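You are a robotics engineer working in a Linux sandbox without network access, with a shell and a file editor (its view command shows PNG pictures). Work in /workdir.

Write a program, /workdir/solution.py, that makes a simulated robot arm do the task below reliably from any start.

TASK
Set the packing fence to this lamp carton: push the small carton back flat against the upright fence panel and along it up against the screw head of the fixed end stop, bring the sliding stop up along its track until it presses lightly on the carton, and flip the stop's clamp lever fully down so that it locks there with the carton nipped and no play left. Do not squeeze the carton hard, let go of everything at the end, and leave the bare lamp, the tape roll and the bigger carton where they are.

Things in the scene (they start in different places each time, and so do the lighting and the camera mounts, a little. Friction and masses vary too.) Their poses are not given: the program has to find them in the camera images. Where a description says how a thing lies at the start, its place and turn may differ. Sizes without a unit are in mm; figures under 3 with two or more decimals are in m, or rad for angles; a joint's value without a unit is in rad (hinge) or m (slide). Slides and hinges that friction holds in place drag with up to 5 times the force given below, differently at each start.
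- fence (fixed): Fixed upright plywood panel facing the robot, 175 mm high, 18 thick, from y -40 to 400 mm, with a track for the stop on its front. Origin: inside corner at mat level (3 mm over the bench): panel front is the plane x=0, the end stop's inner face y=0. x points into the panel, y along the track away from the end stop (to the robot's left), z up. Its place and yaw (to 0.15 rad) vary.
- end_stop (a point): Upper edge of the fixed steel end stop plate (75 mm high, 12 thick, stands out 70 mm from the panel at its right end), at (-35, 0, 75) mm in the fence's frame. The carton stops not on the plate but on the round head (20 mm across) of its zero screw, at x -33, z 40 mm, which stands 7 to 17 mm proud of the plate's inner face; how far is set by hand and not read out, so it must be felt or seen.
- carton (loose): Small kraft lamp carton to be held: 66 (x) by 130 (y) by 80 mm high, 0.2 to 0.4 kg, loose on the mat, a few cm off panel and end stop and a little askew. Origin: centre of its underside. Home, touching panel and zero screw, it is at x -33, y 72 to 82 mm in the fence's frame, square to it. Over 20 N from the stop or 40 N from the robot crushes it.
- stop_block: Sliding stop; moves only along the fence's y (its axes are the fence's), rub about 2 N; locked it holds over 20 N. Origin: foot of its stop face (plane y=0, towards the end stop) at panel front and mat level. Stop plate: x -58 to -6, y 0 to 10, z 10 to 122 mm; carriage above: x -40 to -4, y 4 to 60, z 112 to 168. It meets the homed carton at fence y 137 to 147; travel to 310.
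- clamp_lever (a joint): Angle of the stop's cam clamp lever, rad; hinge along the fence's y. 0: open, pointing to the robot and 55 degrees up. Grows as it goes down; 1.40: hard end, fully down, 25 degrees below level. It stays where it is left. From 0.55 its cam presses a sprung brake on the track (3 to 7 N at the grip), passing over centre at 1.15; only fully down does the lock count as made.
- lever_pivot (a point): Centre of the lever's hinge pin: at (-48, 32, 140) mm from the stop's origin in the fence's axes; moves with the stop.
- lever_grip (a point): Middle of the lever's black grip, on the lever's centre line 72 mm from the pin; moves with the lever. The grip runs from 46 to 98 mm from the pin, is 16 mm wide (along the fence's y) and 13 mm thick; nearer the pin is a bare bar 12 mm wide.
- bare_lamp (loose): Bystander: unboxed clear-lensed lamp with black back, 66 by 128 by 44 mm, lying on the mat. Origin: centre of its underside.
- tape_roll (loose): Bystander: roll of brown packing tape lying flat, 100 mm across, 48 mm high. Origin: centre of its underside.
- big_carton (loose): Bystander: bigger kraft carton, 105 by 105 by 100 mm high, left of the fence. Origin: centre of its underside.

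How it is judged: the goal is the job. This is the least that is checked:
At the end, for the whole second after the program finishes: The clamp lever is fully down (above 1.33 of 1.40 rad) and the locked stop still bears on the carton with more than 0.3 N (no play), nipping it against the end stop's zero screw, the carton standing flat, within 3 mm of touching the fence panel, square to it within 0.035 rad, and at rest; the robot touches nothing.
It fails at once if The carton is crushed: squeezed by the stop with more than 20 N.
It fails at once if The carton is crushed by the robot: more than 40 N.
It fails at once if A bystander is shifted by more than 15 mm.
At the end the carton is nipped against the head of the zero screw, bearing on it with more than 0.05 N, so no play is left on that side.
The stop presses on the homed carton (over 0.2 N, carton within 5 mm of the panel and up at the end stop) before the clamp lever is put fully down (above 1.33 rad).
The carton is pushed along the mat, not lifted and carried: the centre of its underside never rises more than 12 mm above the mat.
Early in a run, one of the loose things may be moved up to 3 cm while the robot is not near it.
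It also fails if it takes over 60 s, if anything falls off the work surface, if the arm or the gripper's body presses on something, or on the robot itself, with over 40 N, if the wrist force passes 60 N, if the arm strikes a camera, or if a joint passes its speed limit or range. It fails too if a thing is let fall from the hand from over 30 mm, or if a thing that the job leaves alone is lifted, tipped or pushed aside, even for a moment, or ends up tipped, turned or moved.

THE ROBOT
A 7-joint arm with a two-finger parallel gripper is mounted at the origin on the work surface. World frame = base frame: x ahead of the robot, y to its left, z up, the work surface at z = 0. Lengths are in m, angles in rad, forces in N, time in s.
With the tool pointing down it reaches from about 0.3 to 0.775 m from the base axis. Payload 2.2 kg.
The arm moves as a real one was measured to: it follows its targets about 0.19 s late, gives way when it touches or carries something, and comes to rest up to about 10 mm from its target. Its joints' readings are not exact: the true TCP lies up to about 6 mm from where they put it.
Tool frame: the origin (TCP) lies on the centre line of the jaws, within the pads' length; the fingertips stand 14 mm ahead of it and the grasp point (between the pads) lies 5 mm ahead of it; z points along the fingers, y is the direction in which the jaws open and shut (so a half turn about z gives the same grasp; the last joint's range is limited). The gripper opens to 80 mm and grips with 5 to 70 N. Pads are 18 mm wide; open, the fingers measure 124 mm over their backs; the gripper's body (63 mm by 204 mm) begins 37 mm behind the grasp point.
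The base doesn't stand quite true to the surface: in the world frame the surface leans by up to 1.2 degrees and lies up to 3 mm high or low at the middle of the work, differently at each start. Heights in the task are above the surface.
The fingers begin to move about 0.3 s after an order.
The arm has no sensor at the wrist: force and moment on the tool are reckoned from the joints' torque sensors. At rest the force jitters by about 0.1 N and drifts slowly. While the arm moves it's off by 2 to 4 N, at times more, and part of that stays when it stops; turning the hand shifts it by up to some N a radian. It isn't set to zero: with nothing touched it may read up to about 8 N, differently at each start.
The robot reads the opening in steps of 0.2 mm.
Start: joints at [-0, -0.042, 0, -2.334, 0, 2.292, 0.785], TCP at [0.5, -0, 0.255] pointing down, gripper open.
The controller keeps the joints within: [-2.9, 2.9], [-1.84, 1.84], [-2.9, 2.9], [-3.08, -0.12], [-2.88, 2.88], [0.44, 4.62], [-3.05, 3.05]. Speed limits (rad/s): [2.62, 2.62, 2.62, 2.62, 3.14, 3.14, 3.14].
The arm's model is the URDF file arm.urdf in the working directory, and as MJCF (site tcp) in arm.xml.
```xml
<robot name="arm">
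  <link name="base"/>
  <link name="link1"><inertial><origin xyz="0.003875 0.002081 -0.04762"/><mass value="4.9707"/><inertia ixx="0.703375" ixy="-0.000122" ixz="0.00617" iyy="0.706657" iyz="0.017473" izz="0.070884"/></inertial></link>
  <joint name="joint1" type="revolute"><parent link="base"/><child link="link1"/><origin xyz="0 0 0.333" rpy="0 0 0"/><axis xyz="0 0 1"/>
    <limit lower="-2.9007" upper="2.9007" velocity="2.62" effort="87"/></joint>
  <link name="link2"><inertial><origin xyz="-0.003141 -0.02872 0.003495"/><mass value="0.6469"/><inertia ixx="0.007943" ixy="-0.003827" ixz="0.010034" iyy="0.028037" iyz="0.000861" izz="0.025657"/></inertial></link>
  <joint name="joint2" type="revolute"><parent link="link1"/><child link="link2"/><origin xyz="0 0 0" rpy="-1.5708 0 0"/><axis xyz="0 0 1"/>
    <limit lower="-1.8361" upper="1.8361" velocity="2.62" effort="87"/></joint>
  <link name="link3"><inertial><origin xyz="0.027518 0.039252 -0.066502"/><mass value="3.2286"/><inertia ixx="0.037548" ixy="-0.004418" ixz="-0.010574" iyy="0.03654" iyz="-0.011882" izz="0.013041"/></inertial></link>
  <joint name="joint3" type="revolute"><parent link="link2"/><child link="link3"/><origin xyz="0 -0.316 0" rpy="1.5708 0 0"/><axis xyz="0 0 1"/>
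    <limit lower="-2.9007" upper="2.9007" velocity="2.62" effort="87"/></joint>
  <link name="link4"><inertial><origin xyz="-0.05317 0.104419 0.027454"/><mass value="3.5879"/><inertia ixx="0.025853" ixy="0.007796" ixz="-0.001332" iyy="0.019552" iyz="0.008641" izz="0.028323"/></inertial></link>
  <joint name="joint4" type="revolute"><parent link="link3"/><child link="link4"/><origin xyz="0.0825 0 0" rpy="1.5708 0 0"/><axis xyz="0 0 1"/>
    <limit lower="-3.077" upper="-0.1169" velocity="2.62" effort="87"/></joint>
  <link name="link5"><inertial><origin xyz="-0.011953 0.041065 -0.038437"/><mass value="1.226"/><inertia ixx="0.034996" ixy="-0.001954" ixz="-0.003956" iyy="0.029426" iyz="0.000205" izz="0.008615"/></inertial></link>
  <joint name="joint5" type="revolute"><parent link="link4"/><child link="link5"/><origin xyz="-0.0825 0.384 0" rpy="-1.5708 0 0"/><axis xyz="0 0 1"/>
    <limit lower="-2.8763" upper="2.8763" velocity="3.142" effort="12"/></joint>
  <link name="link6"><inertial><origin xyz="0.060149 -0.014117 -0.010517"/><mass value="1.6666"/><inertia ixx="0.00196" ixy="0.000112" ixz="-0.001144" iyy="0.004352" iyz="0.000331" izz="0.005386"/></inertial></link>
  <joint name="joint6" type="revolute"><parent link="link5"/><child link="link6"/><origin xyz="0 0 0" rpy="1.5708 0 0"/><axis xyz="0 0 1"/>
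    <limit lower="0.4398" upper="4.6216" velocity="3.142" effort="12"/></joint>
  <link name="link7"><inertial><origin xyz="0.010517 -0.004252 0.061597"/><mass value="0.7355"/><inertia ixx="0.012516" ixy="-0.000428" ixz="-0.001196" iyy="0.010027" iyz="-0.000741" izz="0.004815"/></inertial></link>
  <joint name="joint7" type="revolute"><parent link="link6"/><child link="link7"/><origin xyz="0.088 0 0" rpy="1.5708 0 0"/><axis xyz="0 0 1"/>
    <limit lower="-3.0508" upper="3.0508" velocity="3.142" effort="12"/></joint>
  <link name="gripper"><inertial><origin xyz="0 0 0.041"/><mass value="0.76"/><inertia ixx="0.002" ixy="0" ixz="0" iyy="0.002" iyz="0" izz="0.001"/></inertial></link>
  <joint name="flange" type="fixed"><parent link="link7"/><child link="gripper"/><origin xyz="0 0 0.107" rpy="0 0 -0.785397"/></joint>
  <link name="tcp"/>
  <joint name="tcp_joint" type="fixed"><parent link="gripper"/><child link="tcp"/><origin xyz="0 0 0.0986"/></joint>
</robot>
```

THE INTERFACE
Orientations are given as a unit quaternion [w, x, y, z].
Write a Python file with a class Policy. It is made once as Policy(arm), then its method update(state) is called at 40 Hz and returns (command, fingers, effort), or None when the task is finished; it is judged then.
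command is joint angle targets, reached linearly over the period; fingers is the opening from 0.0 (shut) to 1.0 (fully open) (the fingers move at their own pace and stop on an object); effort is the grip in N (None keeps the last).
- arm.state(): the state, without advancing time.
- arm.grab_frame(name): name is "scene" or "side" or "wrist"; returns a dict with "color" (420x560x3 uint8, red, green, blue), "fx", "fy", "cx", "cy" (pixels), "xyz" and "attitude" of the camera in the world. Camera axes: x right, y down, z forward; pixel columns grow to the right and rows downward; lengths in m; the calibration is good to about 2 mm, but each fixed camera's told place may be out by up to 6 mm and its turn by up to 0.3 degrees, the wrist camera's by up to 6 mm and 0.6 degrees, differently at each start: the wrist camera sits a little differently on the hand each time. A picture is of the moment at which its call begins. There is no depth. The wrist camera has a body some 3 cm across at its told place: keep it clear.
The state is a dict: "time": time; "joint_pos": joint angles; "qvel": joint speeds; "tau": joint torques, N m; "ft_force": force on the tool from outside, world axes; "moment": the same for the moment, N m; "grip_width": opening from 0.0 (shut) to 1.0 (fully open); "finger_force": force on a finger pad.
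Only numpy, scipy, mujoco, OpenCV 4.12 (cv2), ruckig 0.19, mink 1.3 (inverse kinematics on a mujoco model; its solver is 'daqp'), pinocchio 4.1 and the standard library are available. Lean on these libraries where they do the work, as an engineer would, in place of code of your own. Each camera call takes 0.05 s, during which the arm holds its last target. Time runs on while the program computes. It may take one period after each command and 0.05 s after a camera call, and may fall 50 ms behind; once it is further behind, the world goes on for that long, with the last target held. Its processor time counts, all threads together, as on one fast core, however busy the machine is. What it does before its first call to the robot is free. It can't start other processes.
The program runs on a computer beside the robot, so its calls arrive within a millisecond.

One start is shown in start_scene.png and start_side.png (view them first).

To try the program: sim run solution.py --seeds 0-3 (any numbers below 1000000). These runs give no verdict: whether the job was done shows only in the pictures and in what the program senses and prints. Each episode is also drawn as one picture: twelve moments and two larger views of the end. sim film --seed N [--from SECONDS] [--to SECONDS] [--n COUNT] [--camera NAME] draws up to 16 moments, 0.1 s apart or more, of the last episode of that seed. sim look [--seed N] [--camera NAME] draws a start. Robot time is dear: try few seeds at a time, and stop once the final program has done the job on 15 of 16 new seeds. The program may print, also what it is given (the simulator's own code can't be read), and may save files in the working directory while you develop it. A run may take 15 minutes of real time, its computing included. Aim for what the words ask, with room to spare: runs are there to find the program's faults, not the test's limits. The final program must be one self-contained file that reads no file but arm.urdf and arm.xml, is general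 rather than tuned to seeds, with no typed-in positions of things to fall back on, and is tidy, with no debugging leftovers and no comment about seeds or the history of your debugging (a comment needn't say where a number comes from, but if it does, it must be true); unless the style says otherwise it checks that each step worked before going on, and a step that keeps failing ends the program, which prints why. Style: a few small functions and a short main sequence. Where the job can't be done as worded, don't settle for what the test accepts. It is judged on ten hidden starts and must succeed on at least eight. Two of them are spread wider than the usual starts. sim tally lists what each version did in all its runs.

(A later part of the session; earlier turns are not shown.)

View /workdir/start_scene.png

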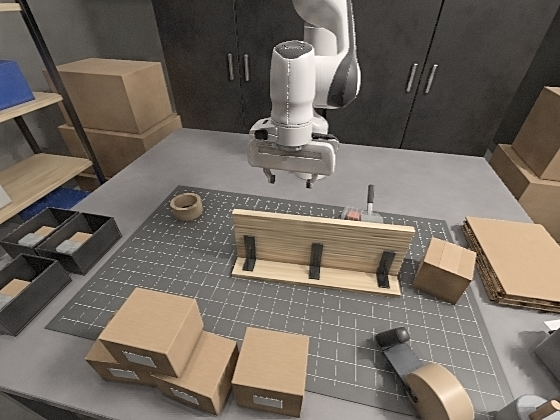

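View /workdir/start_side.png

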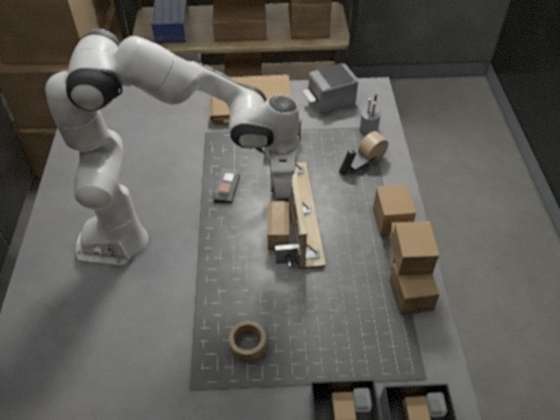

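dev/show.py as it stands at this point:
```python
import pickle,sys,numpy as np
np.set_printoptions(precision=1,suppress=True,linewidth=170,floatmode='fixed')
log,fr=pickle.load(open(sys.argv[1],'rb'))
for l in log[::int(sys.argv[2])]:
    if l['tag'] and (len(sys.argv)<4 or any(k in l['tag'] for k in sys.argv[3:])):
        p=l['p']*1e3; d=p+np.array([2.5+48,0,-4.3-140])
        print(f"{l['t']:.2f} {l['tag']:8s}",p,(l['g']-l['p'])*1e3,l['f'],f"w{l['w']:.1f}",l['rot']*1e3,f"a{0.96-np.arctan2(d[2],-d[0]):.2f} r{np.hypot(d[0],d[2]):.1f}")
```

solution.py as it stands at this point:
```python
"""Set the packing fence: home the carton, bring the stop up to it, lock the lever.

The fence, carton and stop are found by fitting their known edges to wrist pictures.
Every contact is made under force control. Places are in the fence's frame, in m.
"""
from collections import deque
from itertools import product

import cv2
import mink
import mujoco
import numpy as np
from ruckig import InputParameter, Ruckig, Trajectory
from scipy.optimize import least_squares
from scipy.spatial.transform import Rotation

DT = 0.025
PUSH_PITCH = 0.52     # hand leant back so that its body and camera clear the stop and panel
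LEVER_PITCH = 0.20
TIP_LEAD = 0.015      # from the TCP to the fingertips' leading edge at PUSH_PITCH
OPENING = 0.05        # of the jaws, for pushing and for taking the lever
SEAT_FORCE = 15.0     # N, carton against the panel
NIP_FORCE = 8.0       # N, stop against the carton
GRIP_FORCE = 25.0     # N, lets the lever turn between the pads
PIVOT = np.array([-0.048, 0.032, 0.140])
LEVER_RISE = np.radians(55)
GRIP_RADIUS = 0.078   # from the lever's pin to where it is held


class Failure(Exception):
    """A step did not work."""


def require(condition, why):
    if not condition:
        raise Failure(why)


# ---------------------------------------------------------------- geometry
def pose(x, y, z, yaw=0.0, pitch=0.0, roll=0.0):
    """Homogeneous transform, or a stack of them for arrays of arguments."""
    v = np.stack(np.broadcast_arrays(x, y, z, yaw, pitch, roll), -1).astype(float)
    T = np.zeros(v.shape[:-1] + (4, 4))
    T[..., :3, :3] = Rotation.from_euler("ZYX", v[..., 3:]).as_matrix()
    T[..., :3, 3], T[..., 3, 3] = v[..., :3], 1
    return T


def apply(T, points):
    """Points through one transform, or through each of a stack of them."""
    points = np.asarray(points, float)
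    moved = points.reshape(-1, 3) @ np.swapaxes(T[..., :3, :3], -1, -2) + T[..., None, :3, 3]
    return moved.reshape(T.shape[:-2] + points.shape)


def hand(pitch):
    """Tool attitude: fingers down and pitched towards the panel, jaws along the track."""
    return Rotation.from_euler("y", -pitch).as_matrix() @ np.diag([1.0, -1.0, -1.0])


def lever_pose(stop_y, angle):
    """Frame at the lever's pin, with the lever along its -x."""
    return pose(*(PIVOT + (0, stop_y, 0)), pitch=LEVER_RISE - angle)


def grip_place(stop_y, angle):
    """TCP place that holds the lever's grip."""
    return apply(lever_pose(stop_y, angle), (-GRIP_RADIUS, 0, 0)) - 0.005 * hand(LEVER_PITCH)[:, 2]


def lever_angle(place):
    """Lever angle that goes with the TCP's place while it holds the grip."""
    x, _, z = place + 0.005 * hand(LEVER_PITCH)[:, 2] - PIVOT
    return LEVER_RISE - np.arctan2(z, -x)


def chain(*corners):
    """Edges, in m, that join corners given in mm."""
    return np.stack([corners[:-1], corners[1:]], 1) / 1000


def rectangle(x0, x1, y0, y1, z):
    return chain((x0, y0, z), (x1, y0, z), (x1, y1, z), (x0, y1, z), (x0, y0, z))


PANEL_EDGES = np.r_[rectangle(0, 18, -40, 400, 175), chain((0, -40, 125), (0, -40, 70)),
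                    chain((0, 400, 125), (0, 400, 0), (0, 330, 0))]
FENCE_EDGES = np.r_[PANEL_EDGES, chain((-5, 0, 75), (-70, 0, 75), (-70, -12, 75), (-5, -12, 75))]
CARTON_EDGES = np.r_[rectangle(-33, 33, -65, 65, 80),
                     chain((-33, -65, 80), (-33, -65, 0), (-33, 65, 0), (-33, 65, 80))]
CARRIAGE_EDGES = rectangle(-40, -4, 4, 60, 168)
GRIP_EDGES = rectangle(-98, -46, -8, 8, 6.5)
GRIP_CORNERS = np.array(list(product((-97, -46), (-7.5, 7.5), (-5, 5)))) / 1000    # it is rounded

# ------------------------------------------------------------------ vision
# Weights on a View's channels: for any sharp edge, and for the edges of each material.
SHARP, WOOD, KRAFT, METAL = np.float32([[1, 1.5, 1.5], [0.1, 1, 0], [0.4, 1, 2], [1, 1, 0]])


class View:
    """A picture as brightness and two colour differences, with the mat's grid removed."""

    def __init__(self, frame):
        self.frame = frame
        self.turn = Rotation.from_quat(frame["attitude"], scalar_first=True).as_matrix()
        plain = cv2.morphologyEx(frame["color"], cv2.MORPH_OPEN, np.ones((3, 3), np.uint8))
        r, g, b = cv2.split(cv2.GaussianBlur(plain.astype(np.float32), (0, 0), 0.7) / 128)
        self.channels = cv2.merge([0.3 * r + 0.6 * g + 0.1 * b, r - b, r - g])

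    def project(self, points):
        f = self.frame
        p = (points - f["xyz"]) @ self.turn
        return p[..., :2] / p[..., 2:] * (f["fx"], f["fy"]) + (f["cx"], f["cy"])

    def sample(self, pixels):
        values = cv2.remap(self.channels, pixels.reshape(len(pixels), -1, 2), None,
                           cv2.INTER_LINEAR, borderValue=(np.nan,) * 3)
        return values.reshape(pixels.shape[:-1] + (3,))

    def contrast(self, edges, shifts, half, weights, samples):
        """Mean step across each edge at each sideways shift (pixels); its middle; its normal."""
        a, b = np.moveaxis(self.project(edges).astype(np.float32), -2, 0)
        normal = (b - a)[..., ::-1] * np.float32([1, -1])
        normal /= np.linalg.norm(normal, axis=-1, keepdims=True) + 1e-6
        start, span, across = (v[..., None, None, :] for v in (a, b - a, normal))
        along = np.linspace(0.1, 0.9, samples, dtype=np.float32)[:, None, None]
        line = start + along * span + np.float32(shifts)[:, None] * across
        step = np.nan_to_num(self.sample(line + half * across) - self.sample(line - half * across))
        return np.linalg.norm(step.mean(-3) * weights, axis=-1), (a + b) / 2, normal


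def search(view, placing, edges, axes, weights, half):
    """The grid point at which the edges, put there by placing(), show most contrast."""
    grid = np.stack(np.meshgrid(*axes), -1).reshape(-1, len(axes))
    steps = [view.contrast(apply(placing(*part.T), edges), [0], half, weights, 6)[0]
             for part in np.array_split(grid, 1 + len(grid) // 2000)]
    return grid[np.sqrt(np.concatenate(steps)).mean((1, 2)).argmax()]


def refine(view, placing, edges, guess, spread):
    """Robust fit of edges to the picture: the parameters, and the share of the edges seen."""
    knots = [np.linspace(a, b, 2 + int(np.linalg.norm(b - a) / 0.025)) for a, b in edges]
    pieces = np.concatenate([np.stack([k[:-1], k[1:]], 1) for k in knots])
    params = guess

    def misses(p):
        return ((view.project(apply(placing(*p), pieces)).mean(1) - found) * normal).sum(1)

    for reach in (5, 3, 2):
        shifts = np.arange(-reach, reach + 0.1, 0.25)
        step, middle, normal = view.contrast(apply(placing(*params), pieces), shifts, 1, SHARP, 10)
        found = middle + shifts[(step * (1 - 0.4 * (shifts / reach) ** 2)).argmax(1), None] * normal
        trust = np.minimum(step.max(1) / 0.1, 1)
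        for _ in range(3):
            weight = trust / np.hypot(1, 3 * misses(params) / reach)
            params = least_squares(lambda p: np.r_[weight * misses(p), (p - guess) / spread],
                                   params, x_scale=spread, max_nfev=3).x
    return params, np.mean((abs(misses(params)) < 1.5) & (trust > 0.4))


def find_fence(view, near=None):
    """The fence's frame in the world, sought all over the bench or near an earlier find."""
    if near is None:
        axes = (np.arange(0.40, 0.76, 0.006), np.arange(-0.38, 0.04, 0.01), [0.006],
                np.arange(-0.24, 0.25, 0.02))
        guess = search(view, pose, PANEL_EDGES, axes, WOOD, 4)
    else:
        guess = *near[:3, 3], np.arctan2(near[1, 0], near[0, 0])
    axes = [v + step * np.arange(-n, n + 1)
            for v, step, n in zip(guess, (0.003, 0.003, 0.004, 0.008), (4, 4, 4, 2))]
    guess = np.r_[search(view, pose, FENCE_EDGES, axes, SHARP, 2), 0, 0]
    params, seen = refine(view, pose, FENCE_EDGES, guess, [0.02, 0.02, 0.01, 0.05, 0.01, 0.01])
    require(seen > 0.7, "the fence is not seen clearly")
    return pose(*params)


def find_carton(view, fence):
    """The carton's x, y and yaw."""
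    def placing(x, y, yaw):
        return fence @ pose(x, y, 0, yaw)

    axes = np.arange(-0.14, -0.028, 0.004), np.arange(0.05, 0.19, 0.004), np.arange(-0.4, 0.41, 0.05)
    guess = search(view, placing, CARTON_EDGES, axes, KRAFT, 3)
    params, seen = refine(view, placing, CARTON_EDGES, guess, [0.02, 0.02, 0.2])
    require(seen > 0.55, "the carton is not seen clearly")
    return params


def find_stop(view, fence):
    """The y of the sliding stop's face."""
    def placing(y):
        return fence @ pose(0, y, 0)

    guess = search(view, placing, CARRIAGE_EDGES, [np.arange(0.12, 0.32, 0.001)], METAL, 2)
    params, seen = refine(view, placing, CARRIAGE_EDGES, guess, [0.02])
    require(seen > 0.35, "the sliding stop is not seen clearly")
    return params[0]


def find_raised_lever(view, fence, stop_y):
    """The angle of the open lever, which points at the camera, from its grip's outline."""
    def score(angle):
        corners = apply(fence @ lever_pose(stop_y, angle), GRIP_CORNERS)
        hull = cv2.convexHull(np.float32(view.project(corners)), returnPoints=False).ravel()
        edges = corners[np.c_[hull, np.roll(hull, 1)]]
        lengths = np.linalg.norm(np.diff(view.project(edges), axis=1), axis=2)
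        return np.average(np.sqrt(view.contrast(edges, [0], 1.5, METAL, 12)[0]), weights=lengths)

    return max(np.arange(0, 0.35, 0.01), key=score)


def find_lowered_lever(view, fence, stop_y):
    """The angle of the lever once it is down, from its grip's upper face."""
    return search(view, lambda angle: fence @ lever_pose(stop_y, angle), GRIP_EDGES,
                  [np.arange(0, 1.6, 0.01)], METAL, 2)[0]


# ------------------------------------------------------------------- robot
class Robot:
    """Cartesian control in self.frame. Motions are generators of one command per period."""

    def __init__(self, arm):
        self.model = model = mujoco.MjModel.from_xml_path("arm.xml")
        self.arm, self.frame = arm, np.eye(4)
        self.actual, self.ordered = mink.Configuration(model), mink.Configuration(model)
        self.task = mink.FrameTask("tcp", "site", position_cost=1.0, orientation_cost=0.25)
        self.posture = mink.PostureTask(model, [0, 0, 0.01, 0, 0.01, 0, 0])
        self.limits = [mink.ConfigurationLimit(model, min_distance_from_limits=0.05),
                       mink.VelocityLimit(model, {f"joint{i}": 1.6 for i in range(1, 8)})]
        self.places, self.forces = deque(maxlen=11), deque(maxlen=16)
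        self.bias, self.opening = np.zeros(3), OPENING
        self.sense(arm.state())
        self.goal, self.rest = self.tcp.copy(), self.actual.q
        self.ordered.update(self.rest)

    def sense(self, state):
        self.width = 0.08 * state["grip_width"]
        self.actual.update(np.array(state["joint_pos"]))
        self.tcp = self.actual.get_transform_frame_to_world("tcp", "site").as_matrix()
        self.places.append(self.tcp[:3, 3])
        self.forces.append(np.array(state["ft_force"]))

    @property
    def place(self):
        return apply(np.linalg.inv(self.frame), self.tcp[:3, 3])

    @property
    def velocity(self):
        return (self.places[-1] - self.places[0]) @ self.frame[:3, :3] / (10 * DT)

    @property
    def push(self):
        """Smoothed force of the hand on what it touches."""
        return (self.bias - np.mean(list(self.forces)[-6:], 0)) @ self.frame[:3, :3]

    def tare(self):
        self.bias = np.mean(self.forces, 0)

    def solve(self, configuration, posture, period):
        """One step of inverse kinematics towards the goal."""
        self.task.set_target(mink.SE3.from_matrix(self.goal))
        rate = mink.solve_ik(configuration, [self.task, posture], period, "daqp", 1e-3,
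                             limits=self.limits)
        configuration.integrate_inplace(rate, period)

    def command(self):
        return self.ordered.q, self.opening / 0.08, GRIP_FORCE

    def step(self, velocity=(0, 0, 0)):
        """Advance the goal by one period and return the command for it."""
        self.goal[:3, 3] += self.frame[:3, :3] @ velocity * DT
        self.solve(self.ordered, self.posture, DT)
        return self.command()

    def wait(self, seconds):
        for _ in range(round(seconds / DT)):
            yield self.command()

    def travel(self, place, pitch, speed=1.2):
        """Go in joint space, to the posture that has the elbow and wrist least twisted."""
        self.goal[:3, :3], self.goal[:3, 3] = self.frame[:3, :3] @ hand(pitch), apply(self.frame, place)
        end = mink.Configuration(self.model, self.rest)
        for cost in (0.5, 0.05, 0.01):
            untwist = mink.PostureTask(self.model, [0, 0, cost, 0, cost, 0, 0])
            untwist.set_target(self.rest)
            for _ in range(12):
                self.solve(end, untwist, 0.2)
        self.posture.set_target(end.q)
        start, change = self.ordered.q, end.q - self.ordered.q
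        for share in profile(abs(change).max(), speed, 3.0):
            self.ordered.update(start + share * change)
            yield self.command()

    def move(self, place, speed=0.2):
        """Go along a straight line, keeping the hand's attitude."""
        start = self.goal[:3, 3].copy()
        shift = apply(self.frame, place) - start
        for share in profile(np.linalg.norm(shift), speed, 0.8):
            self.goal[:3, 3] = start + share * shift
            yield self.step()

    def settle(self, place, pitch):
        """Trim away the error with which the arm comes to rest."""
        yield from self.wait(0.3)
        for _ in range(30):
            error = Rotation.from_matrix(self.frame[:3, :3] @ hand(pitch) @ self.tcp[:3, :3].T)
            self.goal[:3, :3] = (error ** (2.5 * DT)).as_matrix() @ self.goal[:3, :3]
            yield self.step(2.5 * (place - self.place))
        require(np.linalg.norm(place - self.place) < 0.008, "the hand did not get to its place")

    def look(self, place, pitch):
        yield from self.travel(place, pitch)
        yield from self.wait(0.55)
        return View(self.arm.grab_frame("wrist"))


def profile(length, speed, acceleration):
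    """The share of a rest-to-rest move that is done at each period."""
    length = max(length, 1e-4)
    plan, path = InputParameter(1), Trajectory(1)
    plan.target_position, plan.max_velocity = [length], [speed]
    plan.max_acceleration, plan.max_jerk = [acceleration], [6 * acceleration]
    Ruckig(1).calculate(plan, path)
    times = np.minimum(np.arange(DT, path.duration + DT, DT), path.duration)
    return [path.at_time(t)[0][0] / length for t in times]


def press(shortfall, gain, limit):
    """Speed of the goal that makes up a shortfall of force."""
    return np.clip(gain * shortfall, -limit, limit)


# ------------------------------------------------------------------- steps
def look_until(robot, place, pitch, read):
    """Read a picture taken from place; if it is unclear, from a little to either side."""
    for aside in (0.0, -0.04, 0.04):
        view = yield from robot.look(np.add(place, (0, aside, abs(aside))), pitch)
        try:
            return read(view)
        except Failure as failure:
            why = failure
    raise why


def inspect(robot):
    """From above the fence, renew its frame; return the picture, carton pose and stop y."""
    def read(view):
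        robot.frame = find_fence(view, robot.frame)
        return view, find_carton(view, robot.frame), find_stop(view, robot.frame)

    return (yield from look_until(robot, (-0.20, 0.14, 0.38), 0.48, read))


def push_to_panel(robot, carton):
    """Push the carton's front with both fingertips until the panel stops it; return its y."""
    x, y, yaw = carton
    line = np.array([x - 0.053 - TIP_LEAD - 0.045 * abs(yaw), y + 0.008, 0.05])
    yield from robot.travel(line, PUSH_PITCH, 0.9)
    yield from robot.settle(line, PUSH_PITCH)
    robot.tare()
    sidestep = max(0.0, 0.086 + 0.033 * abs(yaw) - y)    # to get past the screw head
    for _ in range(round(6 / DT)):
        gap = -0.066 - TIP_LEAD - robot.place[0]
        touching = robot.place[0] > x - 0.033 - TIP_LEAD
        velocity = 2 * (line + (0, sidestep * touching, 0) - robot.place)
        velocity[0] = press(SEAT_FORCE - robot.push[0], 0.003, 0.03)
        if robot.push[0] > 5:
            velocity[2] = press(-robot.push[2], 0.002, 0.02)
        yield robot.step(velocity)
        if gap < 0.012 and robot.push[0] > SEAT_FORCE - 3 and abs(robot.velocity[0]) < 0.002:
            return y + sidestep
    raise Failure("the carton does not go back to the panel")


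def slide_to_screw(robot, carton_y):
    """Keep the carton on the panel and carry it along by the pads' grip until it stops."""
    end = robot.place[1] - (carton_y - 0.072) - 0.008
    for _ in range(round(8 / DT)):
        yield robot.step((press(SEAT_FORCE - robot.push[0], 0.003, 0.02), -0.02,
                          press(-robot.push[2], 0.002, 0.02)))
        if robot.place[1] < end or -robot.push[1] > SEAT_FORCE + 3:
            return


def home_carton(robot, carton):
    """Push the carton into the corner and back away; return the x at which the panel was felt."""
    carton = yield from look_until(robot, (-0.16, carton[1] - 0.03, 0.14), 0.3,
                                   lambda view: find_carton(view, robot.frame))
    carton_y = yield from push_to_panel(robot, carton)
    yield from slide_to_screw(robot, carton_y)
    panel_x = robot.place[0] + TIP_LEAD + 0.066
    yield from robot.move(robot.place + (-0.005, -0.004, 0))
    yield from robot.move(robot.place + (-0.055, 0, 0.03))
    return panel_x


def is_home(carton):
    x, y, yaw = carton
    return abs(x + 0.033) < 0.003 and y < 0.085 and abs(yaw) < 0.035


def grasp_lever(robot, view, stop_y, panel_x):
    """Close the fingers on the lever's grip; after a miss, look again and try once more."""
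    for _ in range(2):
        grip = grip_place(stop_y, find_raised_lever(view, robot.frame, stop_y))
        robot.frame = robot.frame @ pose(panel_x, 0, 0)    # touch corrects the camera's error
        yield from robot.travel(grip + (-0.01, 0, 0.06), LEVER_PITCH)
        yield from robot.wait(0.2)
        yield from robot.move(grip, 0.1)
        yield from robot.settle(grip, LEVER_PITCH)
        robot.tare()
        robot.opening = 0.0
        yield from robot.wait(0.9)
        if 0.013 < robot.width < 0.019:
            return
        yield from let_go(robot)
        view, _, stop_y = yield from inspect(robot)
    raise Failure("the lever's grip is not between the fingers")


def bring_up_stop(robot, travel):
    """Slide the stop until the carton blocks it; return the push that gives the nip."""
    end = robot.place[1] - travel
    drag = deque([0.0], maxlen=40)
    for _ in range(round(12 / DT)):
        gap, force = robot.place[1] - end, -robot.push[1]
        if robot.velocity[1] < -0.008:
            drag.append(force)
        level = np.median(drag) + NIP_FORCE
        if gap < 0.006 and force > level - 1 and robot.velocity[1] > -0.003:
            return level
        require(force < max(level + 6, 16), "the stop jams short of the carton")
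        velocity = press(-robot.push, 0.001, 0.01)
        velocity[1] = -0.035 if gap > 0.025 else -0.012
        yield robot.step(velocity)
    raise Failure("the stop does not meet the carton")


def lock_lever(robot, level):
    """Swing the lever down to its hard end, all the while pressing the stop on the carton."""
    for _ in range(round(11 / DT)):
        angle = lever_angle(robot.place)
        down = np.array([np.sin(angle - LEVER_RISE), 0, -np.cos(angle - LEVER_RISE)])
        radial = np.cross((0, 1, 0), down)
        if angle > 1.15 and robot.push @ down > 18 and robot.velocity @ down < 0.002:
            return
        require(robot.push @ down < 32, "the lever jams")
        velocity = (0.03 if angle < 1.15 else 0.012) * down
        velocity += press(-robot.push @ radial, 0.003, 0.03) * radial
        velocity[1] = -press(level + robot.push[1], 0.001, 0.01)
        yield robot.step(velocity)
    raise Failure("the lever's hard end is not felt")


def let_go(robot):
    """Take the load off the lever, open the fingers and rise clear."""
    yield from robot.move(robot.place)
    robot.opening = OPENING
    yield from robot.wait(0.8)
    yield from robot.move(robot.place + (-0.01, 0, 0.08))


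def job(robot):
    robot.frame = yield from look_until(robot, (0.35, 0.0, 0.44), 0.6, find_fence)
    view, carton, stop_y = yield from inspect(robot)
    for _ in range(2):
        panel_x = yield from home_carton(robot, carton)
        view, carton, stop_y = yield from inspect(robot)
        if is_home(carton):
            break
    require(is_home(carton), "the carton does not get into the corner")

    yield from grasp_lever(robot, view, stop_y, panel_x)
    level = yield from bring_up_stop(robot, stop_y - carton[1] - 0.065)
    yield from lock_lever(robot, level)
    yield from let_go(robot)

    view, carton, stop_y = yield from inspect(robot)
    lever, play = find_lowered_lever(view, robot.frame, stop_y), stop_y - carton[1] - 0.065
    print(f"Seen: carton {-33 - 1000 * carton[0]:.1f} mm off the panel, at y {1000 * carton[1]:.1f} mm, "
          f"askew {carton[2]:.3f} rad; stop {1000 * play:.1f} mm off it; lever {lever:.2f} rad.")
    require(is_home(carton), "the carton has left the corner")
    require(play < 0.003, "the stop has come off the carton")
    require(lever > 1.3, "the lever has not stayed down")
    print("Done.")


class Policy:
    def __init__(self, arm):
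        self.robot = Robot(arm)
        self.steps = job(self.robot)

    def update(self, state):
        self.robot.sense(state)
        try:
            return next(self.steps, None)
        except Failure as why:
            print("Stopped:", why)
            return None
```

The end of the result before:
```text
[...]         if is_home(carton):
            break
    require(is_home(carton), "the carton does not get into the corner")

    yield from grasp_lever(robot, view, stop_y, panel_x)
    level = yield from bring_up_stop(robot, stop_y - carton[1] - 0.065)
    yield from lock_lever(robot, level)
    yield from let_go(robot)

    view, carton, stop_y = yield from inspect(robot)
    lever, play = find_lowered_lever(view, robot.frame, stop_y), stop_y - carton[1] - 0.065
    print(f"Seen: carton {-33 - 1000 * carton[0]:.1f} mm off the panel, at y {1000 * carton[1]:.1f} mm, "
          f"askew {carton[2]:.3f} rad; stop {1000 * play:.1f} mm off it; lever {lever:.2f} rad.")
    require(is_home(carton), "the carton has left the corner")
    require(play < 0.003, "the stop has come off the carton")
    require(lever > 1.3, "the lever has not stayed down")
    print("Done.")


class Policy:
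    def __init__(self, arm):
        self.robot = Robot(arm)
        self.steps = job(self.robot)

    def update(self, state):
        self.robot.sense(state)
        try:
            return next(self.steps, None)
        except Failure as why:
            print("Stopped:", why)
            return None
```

```bash
cd /workdir; sed -i 's/GRIP_RADIUS = 0.078   # from.*/GRIP_RADIUS = 0.072   # from the pin to the middle of the grip/; s/if gap < 0.012 and/if gap < 0.018 and/' solution.py; sim run solution.py --seeds 100-107
```

```text
seed 100: ran (38.55 s, 0.82 s of it while the program computed)
  peaks (forces smoothed over 0.04 s; joint_speed as a share of its limit): {'wrist_N': 22.05, 'joint_speed': 0.47}
  printed:
    Seen: carton -0.2 mm off the panel, at y 78.1 mm, askew -0.002 rad; stop 1.8 mm off it; lever 1.42 rad.
    Done.
seed 101: ran (40.92 s, 0.84 s of it while the program computed)
  peaks (forces smoothed over 0.04 s; joint_speed as a share of its limit): {'wrist_N': 21.74, 'joint_speed': 0.48}
  printed:
    Seen: carton -0.7 mm off the panel, at y 81.6 mm, askew -0.017 rad; stop 0.6 mm off it; lever 1.41 rad.
    Done.
seed 102: ran (39.68 s, 0.88 s of it while the program computed)
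  peaks (forces smoothed over 0.04 s; joint_speed as a share of its limit): {'wrist_N': 22.33, 'joint_speed': 0.47}
  printed:
    Seen: carton -0.1 mm off the panel, at y 76.4 mm, askew -0.004 rad; stop 0.8 mm off it; lever 1.41 rad.
    Done.
seed 103: ran (40.11 s, 0.88 s of it while the program computed)
  peaks (forces smoothed over 0.04 s; joint_speed as a share of its limit): {'wrist_N': 22.83, 'joint_speed': 0.47}
  printed:
    Seen: carton -0.2 mm off the panel, at y 73.2 mm, askew -0.013 rad; stop 1.4 mm off it; lever 1.42 rad.
    Done.
seed 104: ran (40.01 s, 0.83 s of it while the program computed)
  peaks (forces smoothed over 0.04 s; joint_speed as a share of its limit): {'wrist_N': 23.28, 'joint_speed': 0.47}
  printed:
    Seen: carton 0.5 mm off the panel, at y 79.5 mm, askew 0.002 rad; stop 0.5 mm off it; lever 1.44 rad.
    Done.
seed 105: ran (41.1 s, 0.82 s of it while the program computed)
  peaks (forces smoothed over 0.04 s; joint_speed as a share of its limit): {'wrist_N': 23.09, 'joint_speed': 0.47}
  printed:
    Seen: carton 0.3 mm off the panel, at y 73.9 mm, askew -0.005 rad; stop 1.3 mm off it; lever 1.43 rad.
    Done.
seed 106: ran (38.0 s, 0.8 s of it while the program computed)
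  peaks (forces smoothed over 0.04 s; joint_speed as a share of its limit): {'wrist_N': 21.37, 'joint_speed': 0.47}
  printed:
    Seen: carton -0.7 mm off the panel, at y 72.9 mm, askew -0.002 rad; stop 0.1 mm off it; lever 1.46 rad.
    Done.
seed 107: ran (38.13 s, 0.73 s of it while the program computed)
  peaks (forces smoothed over 0.04 s; joint_speed as a share of its limit): {'wrist_N': 21.84, 'joint_speed': 0.5}
  printed:
    Seen: carton 0.6 mm off the panel, at y 72.6 mm, askew -0.008 rad; stop 2.7 mm off it; lever 1.39 rad.
    Done.
seed 100 drawn, picture: /workdir/pics/film_28_100.png
seed 101 drawn, picture: /workdir/pics/film_28_101.png
seed 102 drawn, picture: /workdir/pics/film_28_102.png
seed 103 drawn, picture: /workdir/pics/film_28_103.png
seed 104 drawn, picture: /workdir/pics/film_28_104.png
seed 105 drawn, picture: /workdir/pics/film_28_105.png
seed 106 drawn, picture: /workdir/pics/film_28_106.png
seed 107 drawn, picture: /workdir/pics/film_28_107.png
8 run
```

View /workdir/pics/film_28_107.png

```bash
cd /workdir; cat solution.py dev/tail.py > dev/try.py; sim run dev/try.py --seeds 107; f=$(ls -t data/run_*|head -1); python3 dev/show.py $f 8 bring lock let_go | tail -62; python3 - $f <<'EOF'
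import sys,pickle; sys.path.insert(0,'.')
from solution import *
fr=pickle.load(open(sys.argv[1],'rb'))[1]; f=fr[-1]; v=View(f); F=find_fence(v); s=find_stop(v,F); c=find_carton(v,F)
im=cv2.resize(f['color'][...,::-1],None,fx=6,fy=6,interpolation=cv2.INTER_CUBIC); raw=im.copy()
for T,E in((F,FENCE_EDGES),(F@pose(0,s,0),CARRIAGE_EDGES),(F@pose(c[0],c[1],0,c[2]),CARTON_EDGES)):
    for a,b in (v.project(apply(T,E))+.5)*6: cv2.line(im,tuple(map(int,a)),tuple(map(int,b)),(0,255,0))
cv2.imwrite('m1.png',np.vstack([x[400:1200,1350:2900] for x in(im,raw)]))
EOF
```

View /workdir/m1.png

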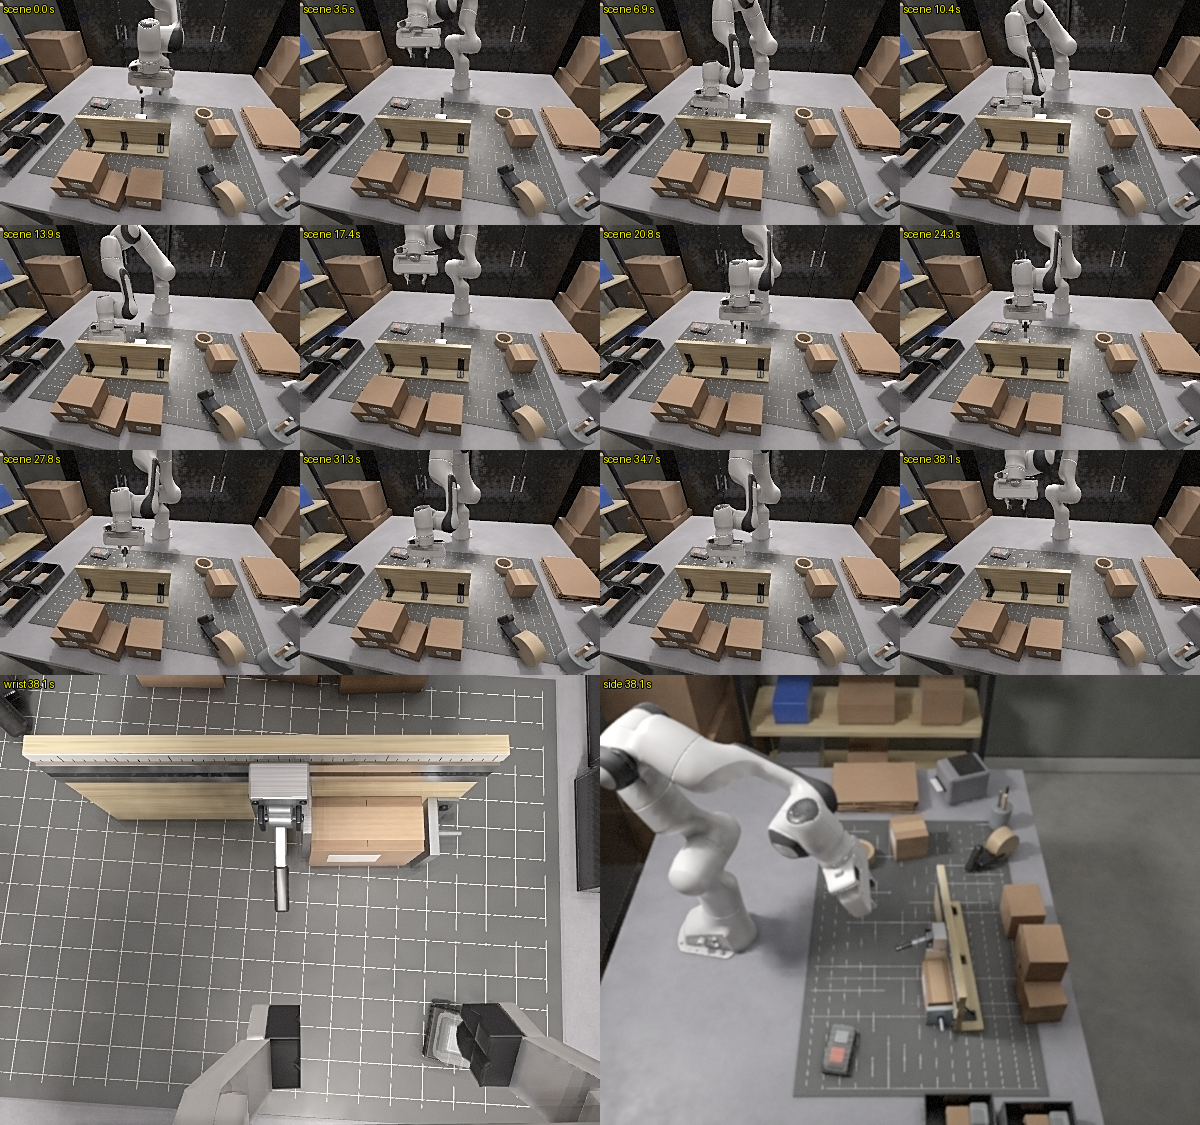

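```text
seed 107: ran (38.13 s, 0.73 s of it while the program computed)
  peaks (forces smoothed over 0.04 s; joint_speed as a share of its limit): {'wrist_N': 21.84, 'joint_speed': 0.5}
  printed:
      fit [ 0.6454 -0.2918  0.013   0.1057 -0.0093 -0.0088] 0.96
      fit [ 0.6402 -0.296   0.0076  0.103  -0.0097 -0.0095] 1.0
      fit [-0.0481  0.0979 -0.0822] 0.94
      fit [0.2292] 0.9
      fit [-0.053   0.101  -0.0773] 0.81
    push_to_panel 0.10096859800105017 place [-0.0858  0.1091  0.051 ] push [12.4 -3.4 -8.1] w 0.05 ang 2.157
    slide_to_screw None place [-0.0863  0.0718  0.0532] push [ 14.7 -13.7  -0.7] w 0.0498 ang 2.144
      fit [ 0.64   -0.2964  0.0069  0.1038 -0.0095 -0.0089] 0.98
      fit [-0.0338  0.0734 -0.0066] 1.0
      fit [0.229] 0.8
    grasp_lever None place [-0.0888  0.2627  0.2041] push [ 3.6  1.5 -3.2] w 0.0157 ang -0.018
    bring_up_stop 10.641542924432365 place [-0.0923  0.1755  0.2039] push [ 0.9 -9.8  0.2] w 0.0157 ang 0.022
    lock_lever None place [-0.1165  0.1765  0.1035] push [  9.7 -12.1 -15.2] w 0.0157 ang 1.509
      fit [ 0.6395 -0.2961  0.0074  0.1027 -0.0085 -0.0101] 1.0
      fit [-0.0336  0.0726 -0.0078] 1.0
      fit [0.1403] 1.0
    Seen: carton 0.6 mm off the panel, at y 72.6 mm, askew -0.008 rad; stop 2.7 mm off it; lever 1.39 rad.
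    Done.
    data/run_15410256.pkl
seed 107 drawn, picture: /workdir/pics/film_29_107.png
1 run
22.82 bring_up_stop [-90.2 229.7 204.0] [  0.3 -15.9  -4.4] [-0.1 -2.5  0.4] w15.7 [ -8.1 312.0  -5.8] a-0.02 r71.7
23.02 bring_up_stop [-90.5 222.5 204.0] [  0.7 -15.7  -4.7] [-0.8 -3.8  0.8] w15.7 [ -8.8 310.6  -6.4] a-0.02 r71.9
23.22 bring_up_stop [-90.7 215.3 204.0] [  1.1 -15.5  -4.8] [-1.0 -3.2  0.6] w15.7 [ -9.6 309.1  -6.9] a-0.02 r72.0
23.42 bring_up_stop [-91.0 208.0 203.9] [  1.4 -15.3  -4.7] [ 0.9 -3.5 -0.8] w15.7 [-10.4 307.5  -7.7] a-0.01 r72.1
23.62 bring_up_stop [-91.3 200.7 203.9] [  1.5 -14.9  -4.7] [ 0.8 -3.0  0.1] w15.7 [-11.5 305.9  -8.4] a-0.01 r72.2
23.82 bring_up_stop [-91.6 193.4 203.9] [  1.5 -11.8  -4.6] [ 2.3 -2.4 -0.8] w15.7 [-12.7 304.2  -9.2] a-0.01 r72.4
24.02 bring_up_stop [-91.8 188.0 203.9] [ 1.4 -8.8 -4.4] [ 0.1 -2.3 -0.5] w15.7 [-14.0 303.2 -10.2] a-0.00 r72.5
24.22 bring_up_stop [-91.9 185.4 203.9] [ 1.5 -8.5 -4.3] [ 0.4 -2.3 -1.1] w15.7 [-14.6 302.6 -10.4] a-0.00 r72.5
24.42 bring_up_stop [-92.0 183.0 203.9] [ 1.5 -8.5 -4.2] [ 0.5 -2.8  0.1] w15.7 [-15.2 302.1 -10.6] a-0.00 r72.6
24.62 bring_up_stop [-92.1 180.5 203.9] [ 1.4 -8.4 -4.3] [ 1.4 -2.4  1.0] w15.7 [-15.6 301.5 -11.0] a-0.00 r72.7
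24.82 bring_up_stop [-92.2 178.0 203.9] [ 1.3 -8.4 -4.4] [ 0.6 -3.5  0.2] w15.7 [-16.0 300.9 -11.2] a-0.00 r72.7
25.02 bring_up_stop [-92.2 176.3 203.9] [ 1.2 -9.0 -4.4] [ 1.6 -3.2 -0.2] w15.7 [-15.7 300.8 -10.6] a0.00 r72.7
25.22 bring_up_stop [-92.3 176.1 203.9] [  0.9 -11.3  -4.4] [ 1.7 -4.7  0.0] w15.7 [-14.6 301.1  -9.6] a0.00 r72.7
25.42 bring_up_stop [-92.3 176.0 203.9] [  0.5 -13.5  -4.4] [ 1.4 -5.6 -0.3] w15.7 [-13.3 301.4  -8.5] a0.00 r72.8
25.62 bring_up_stop [-92.3 175.9 203.9] [  0.4 -15.8  -4.4] [ 0.8 -6.7 -0.1] w15.7 [-12.0 301.9  -7.4] a0.00 r72.8
25.82 bring_up_stop [-92.3 175.8 203.9] [  0.2 -18.1  -4.3] [ 0.8 -7.3 -0.1] w15.7 [-10.6 302.5  -6.2] a0.00 r72.8
26.02 bring_up_stop [-92.3 175.6 203.9] [ -0.0 -20.4  -4.3] [ 1.3 -8.1  0.1] w15.7 [ -9.2 303.2  -5.1] a0.00 r72.8
26.22 bring_up_stop [-92.3 175.5 203.9] [ -0.2 -22.6  -4.4] [ 0.7 -9.3  0.4] w15.7 [ -7.9 303.8  -4.0] a0.00 r72.8
26.42 lock_lever [-92.3 175.4 203.9] [ -4.0 -23.2  -6.9] [  1.1 -10.4  -0.2] w15.7 [ -6.5 304.1  -2.9] a0.00 r72.8
26.62 lock_lever [-92.4 175.3 203.8] [ -9.2 -23.0  -9.8] [  0.6 -11.4  -1.3] w15.7 [ -4.9 303.3  -1.6] a0.00 r72.8
26.82 lock_lever [-92.7 175.2 203.5] [-14.4 -22.7 -12.0] [  0.4 -12.5  -3.7] w15.7 [ -2.7 302.8  -0.3] a0.01 r72.7
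27.02 lock_lever [-93.4 175.2 203.0] [-20.4 -22.1 -12.7] [  0.2 -13.8  -6.7] w15.7 [ -0.3 302.6   1.3] a0.02 r72.7
27.22 lock_lever [-94.5 175.2 202.2] [-25.2 -21.6 -14.0] [ -3.5 -12.5  -5.3] w15.7 [  1.3 301.8   2.8] a0.04 r72.7
27.42 lock_lever [-98.7 175.4 198.7] [-26.0 -21.5 -13.9] [ -4.1 -11.9  -4.0] w15.7 [  2.0 302.7   4.3] a0.11 r72.7
27.62 lock_lever [-103.7  175.5  193.9] [-24.6 -21.5 -13.9] [ -5.2 -11.5  -2.8] w15.7 [  2.3 303.8   4.5] a0.21 r72.7
27.82 lock_lever [-107.1  175.8  190.0] [-23.3 -21.5 -16.1] [ -6.9 -11.1   0.1] w15.7 [  1.1 300.4   3.9] a0.28 r72.8
28.02 lock_lever [-109.8  175.9  186.6] [-21.0 -21.7 -19.9] [ -6.8 -10.2  -0.4] w15.7 [  0.3 297.2   3.2] a0.34 r72.9
28.22 lock_lever [-113.0  176.0  181.8] [-19.0 -21.8 -21.3] [ -5.0 -10.7  -3.5] w15.7 [  1.4 298.4   3.0] a0.42 r72.9
28.42 lock_lever [-116.2  176.1  176.1] [-17.6 -22.0 -21.5] [ -3.1 -10.4  -4.6] w15.7 [  2.6 300.4   2.8] a0.51 r73.0
28.62 lock_lever [-119.0  176.2  170.2] [-16.3 -22.1 -21.4] [ -3.0 -10.6  -4.2] w15.7 [  3.6 302.0   2.8] a0.60 r73.2
28.82 lock_lever [-121.1  176.3  164.3] [-15.8 -22.3 -21.3] [ -1.3 -10.9  -5.9] w15.7 [  4.3 303.1   2.9] a0.68 r73.4
29.02 lock_lever [-122.6  176.4  159.5] [-15.4 -22.2 -22.4] [ -2.4 -11.6  -5.9] w15.7 [  4.3 302.2   3.0] a0.75 r73.6
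29.22 lock_lever [-123.7  176.5  154.6] [-14.4 -22.1 -23.6] [ -1.4 -10.9  -5.8] w15.7 [  4.0 301.3   3.0] a0.82 r73.9
29.42 lock_lever [-124.5  176.6  149.0] [-14.0 -22.1 -24.0] [ -0.6 -10.7  -7.3] w15.7 [  4.0 301.8   3.0] a0.90 r74.2
29.62 lock_lever [-125.1  176.6  143.3] [-13.5 -22.2 -24.3] [ -0.1 -10.9  -7.5] w15.7 [  3.8 301.9   3.1] a0.97 r74.6
29.82 lock_lever [-125.2  176.6  137.4] [-12.4 -22.1 -24.3] [ -1.1 -11.1  -7.7] w15.7 [  3.7 301.5   2.8] a1.05 r75.0
30.02 lock_lever [-124.9  176.7  131.8] [-10.3 -22.1 -24.4] [ -1.7 -10.5  -6.9] w15.7 [  2.9 298.9   1.4] a1.13 r75.4
30.22 lock_lever [-124.2  176.7  126.6] [ -8.0 -22.2 -22.0] [ -3.1 -10.0  -6.9] w15.7 [  2.5 296.2  -0.1] a1.20 r75.8
30.42 lock_lever [-123.5  176.7  122.6] [ -5.7 -22.4 -19.6] [-1.6 -9.1 -6.6] w15.7 [  6.0 298.7  -0.6] a1.25 r76.1
30.62 lock_lever [-122.7  176.7  119.7] [ -4.2 -22.6 -18.5] [ 0.6 -9.7 -6.6] w15.7 [  9.4 301.8  -0.4] a1.29 r76.3
30.82 lock_lever [-122.0  176.6  117.0] [ -3.2 -22.8 -17.7] [ 1.1 -9.4 -7.0] w15.7 [ 10.4 304.8   2.7] a1.32 r76.5
31.02 lock_lever [-121.1  176.6  114.3] [ -2.8 -22.9 -17.1] [  2.0 -10.2  -6.4] w15.7 [ 10.3 306.8   6.1] a1.36 r76.7
31.22 lock_lever [-120.2  176.5  111.6] [ -1.9 -22.9 -16.3] [  0.8 -10.5  -6.3] w15.7 [ 10.0 308.2   9.3] a1.40 r77.0
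31.42 lock_lever [-119.1  176.5  109.1] [ -0.6 -22.7 -15.3] [  0.6 -11.4  -5.7] w15.7 [  9.9 310.0  11.9] a1.43 r77.1
31.62 lock_lever [-118.1  176.5  106.7] [  0.0 -22.7 -14.6] [  2.4 -10.7  -5.8] w15.7 [ 10.4 312.4  12.5] a1.47 r77.3
31.82 lock_lever [-116.9  176.5  104.4] [  0.3 -22.7 -14.3] [ 2.8 -9.7 -4.6] w15.7 [ 10.6 314.0  12.7] a1.50 r77.5
32.02 lock_lever [-116.7  176.4  103.8] [  1.0 -22.6 -16.0] [  6.8 -11.9  -9.4] w15.7 [ 10.1 314.6  12.8] a1.51 r77.6
32.22 lock_lever [-116.7  176.4  103.8] [  1.6 -22.4 -18.4] [  7.6 -11.9  -9.9] w15.7 [  9.6 315.0  12.7] a1.51 r77.6
32.42 lock_lever [-116.7  176.4  103.7] [  2.3 -22.2 -20.7] [  8.2 -11.5 -11.8] w15.7 [  9.2 315.5  12.4] a1.51 r77.6
32.62 lock_lever [-116.6  176.5  103.6] [  3.3 -22.0 -22.8] [  8.7 -11.7 -13.8] w15.7 [  8.6 315.6  12.1] a1.51 r77.6
32.82 let_go/move [-116.6  176.5  103.5] [  4.0 -21.8 -24.2] [  9.8 -12.1 -15.4] w15.7 [  7.9 315.9  11.8] a1.51 r77.6
33.02 let_go/move [-116.5  176.5  103.5] [  2.6 -14.6 -16.2] [ 10.8 -12.2 -15.6] w15.7 [  7.4 316.2  11.2] a1.51 r77.6
33.22 let_go/move [-116.4  176.8  103.6] [ 0.2 -2.3 -2.2] [ 11.3  -9.3 -12.4] w15.7 [  7.9 316.6   7.8] a1.51 r77.5
33.42 let_go/wait [-116.5  177.2  103.9] [-0.1 -0.7 -0.4] [ 6.8 -2.6 -3.8] w15.7 [  8.8 316.8   3.6] a1.51 r77.4
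33.62 let_go/wait [-116.5  177.2  103.9] [-0.1 -0.8 -0.4] [ 6.5 -2.0 -2.6] w15.7 [  8.7 316.8   3.5] a1.51 r77.3
33.82 let_go/wait [-116.3  177.2  104.0] [-0.2 -0.8 -0.5] [ 3.5 -1.2 -0.3] w21.9 [  8.4 316.3   2.9] a1.51 r77.2
34.02 let_go/wait [-116.3  177.2  104.1] [-0.3 -0.7 -0.5] [ 2.4 -0.6  0.8] w41.1 [  8.3 315.9   2.5] a1.51 r77.1
34.22 let_go/move [-116.3  177.2  104.1] [-0.3 -0.7 -0.5] [ 2.2 -0.5  0.6] w49.8 [  8.3 315.9   2.4] a1.51 r77.1
34.42 let_go/move [-116.3  177.1  104.0] [-1.3 -0.6  8.4] [ 2.2 -0.5  0.7] w50.0 [  8.1 316.0   2.3] a1.51 r77.1
34.62 let_go/move [-114.7  175.9  108.4] [-7.0  1.0 37.8] [ 1.5 -0.9  1.8] w50.0 [  3.0 308.9   1.4] a1.47 r73.5
34.82 let_go/move [-111.9  172.8  134.0] [-13.7   4.3  43.7] [ 0.4 -0.0  1.9] w50.0 [ -4.3 300.5   2.4] a1.13 r62.2
35.02 let_go/move [-112.5  171.4  171.1] [-13.8   5.7  12.9] [0.4 0.3 0.5] w50.0 [ -8.0 295.8   2.6] a0.55 r67.5
```

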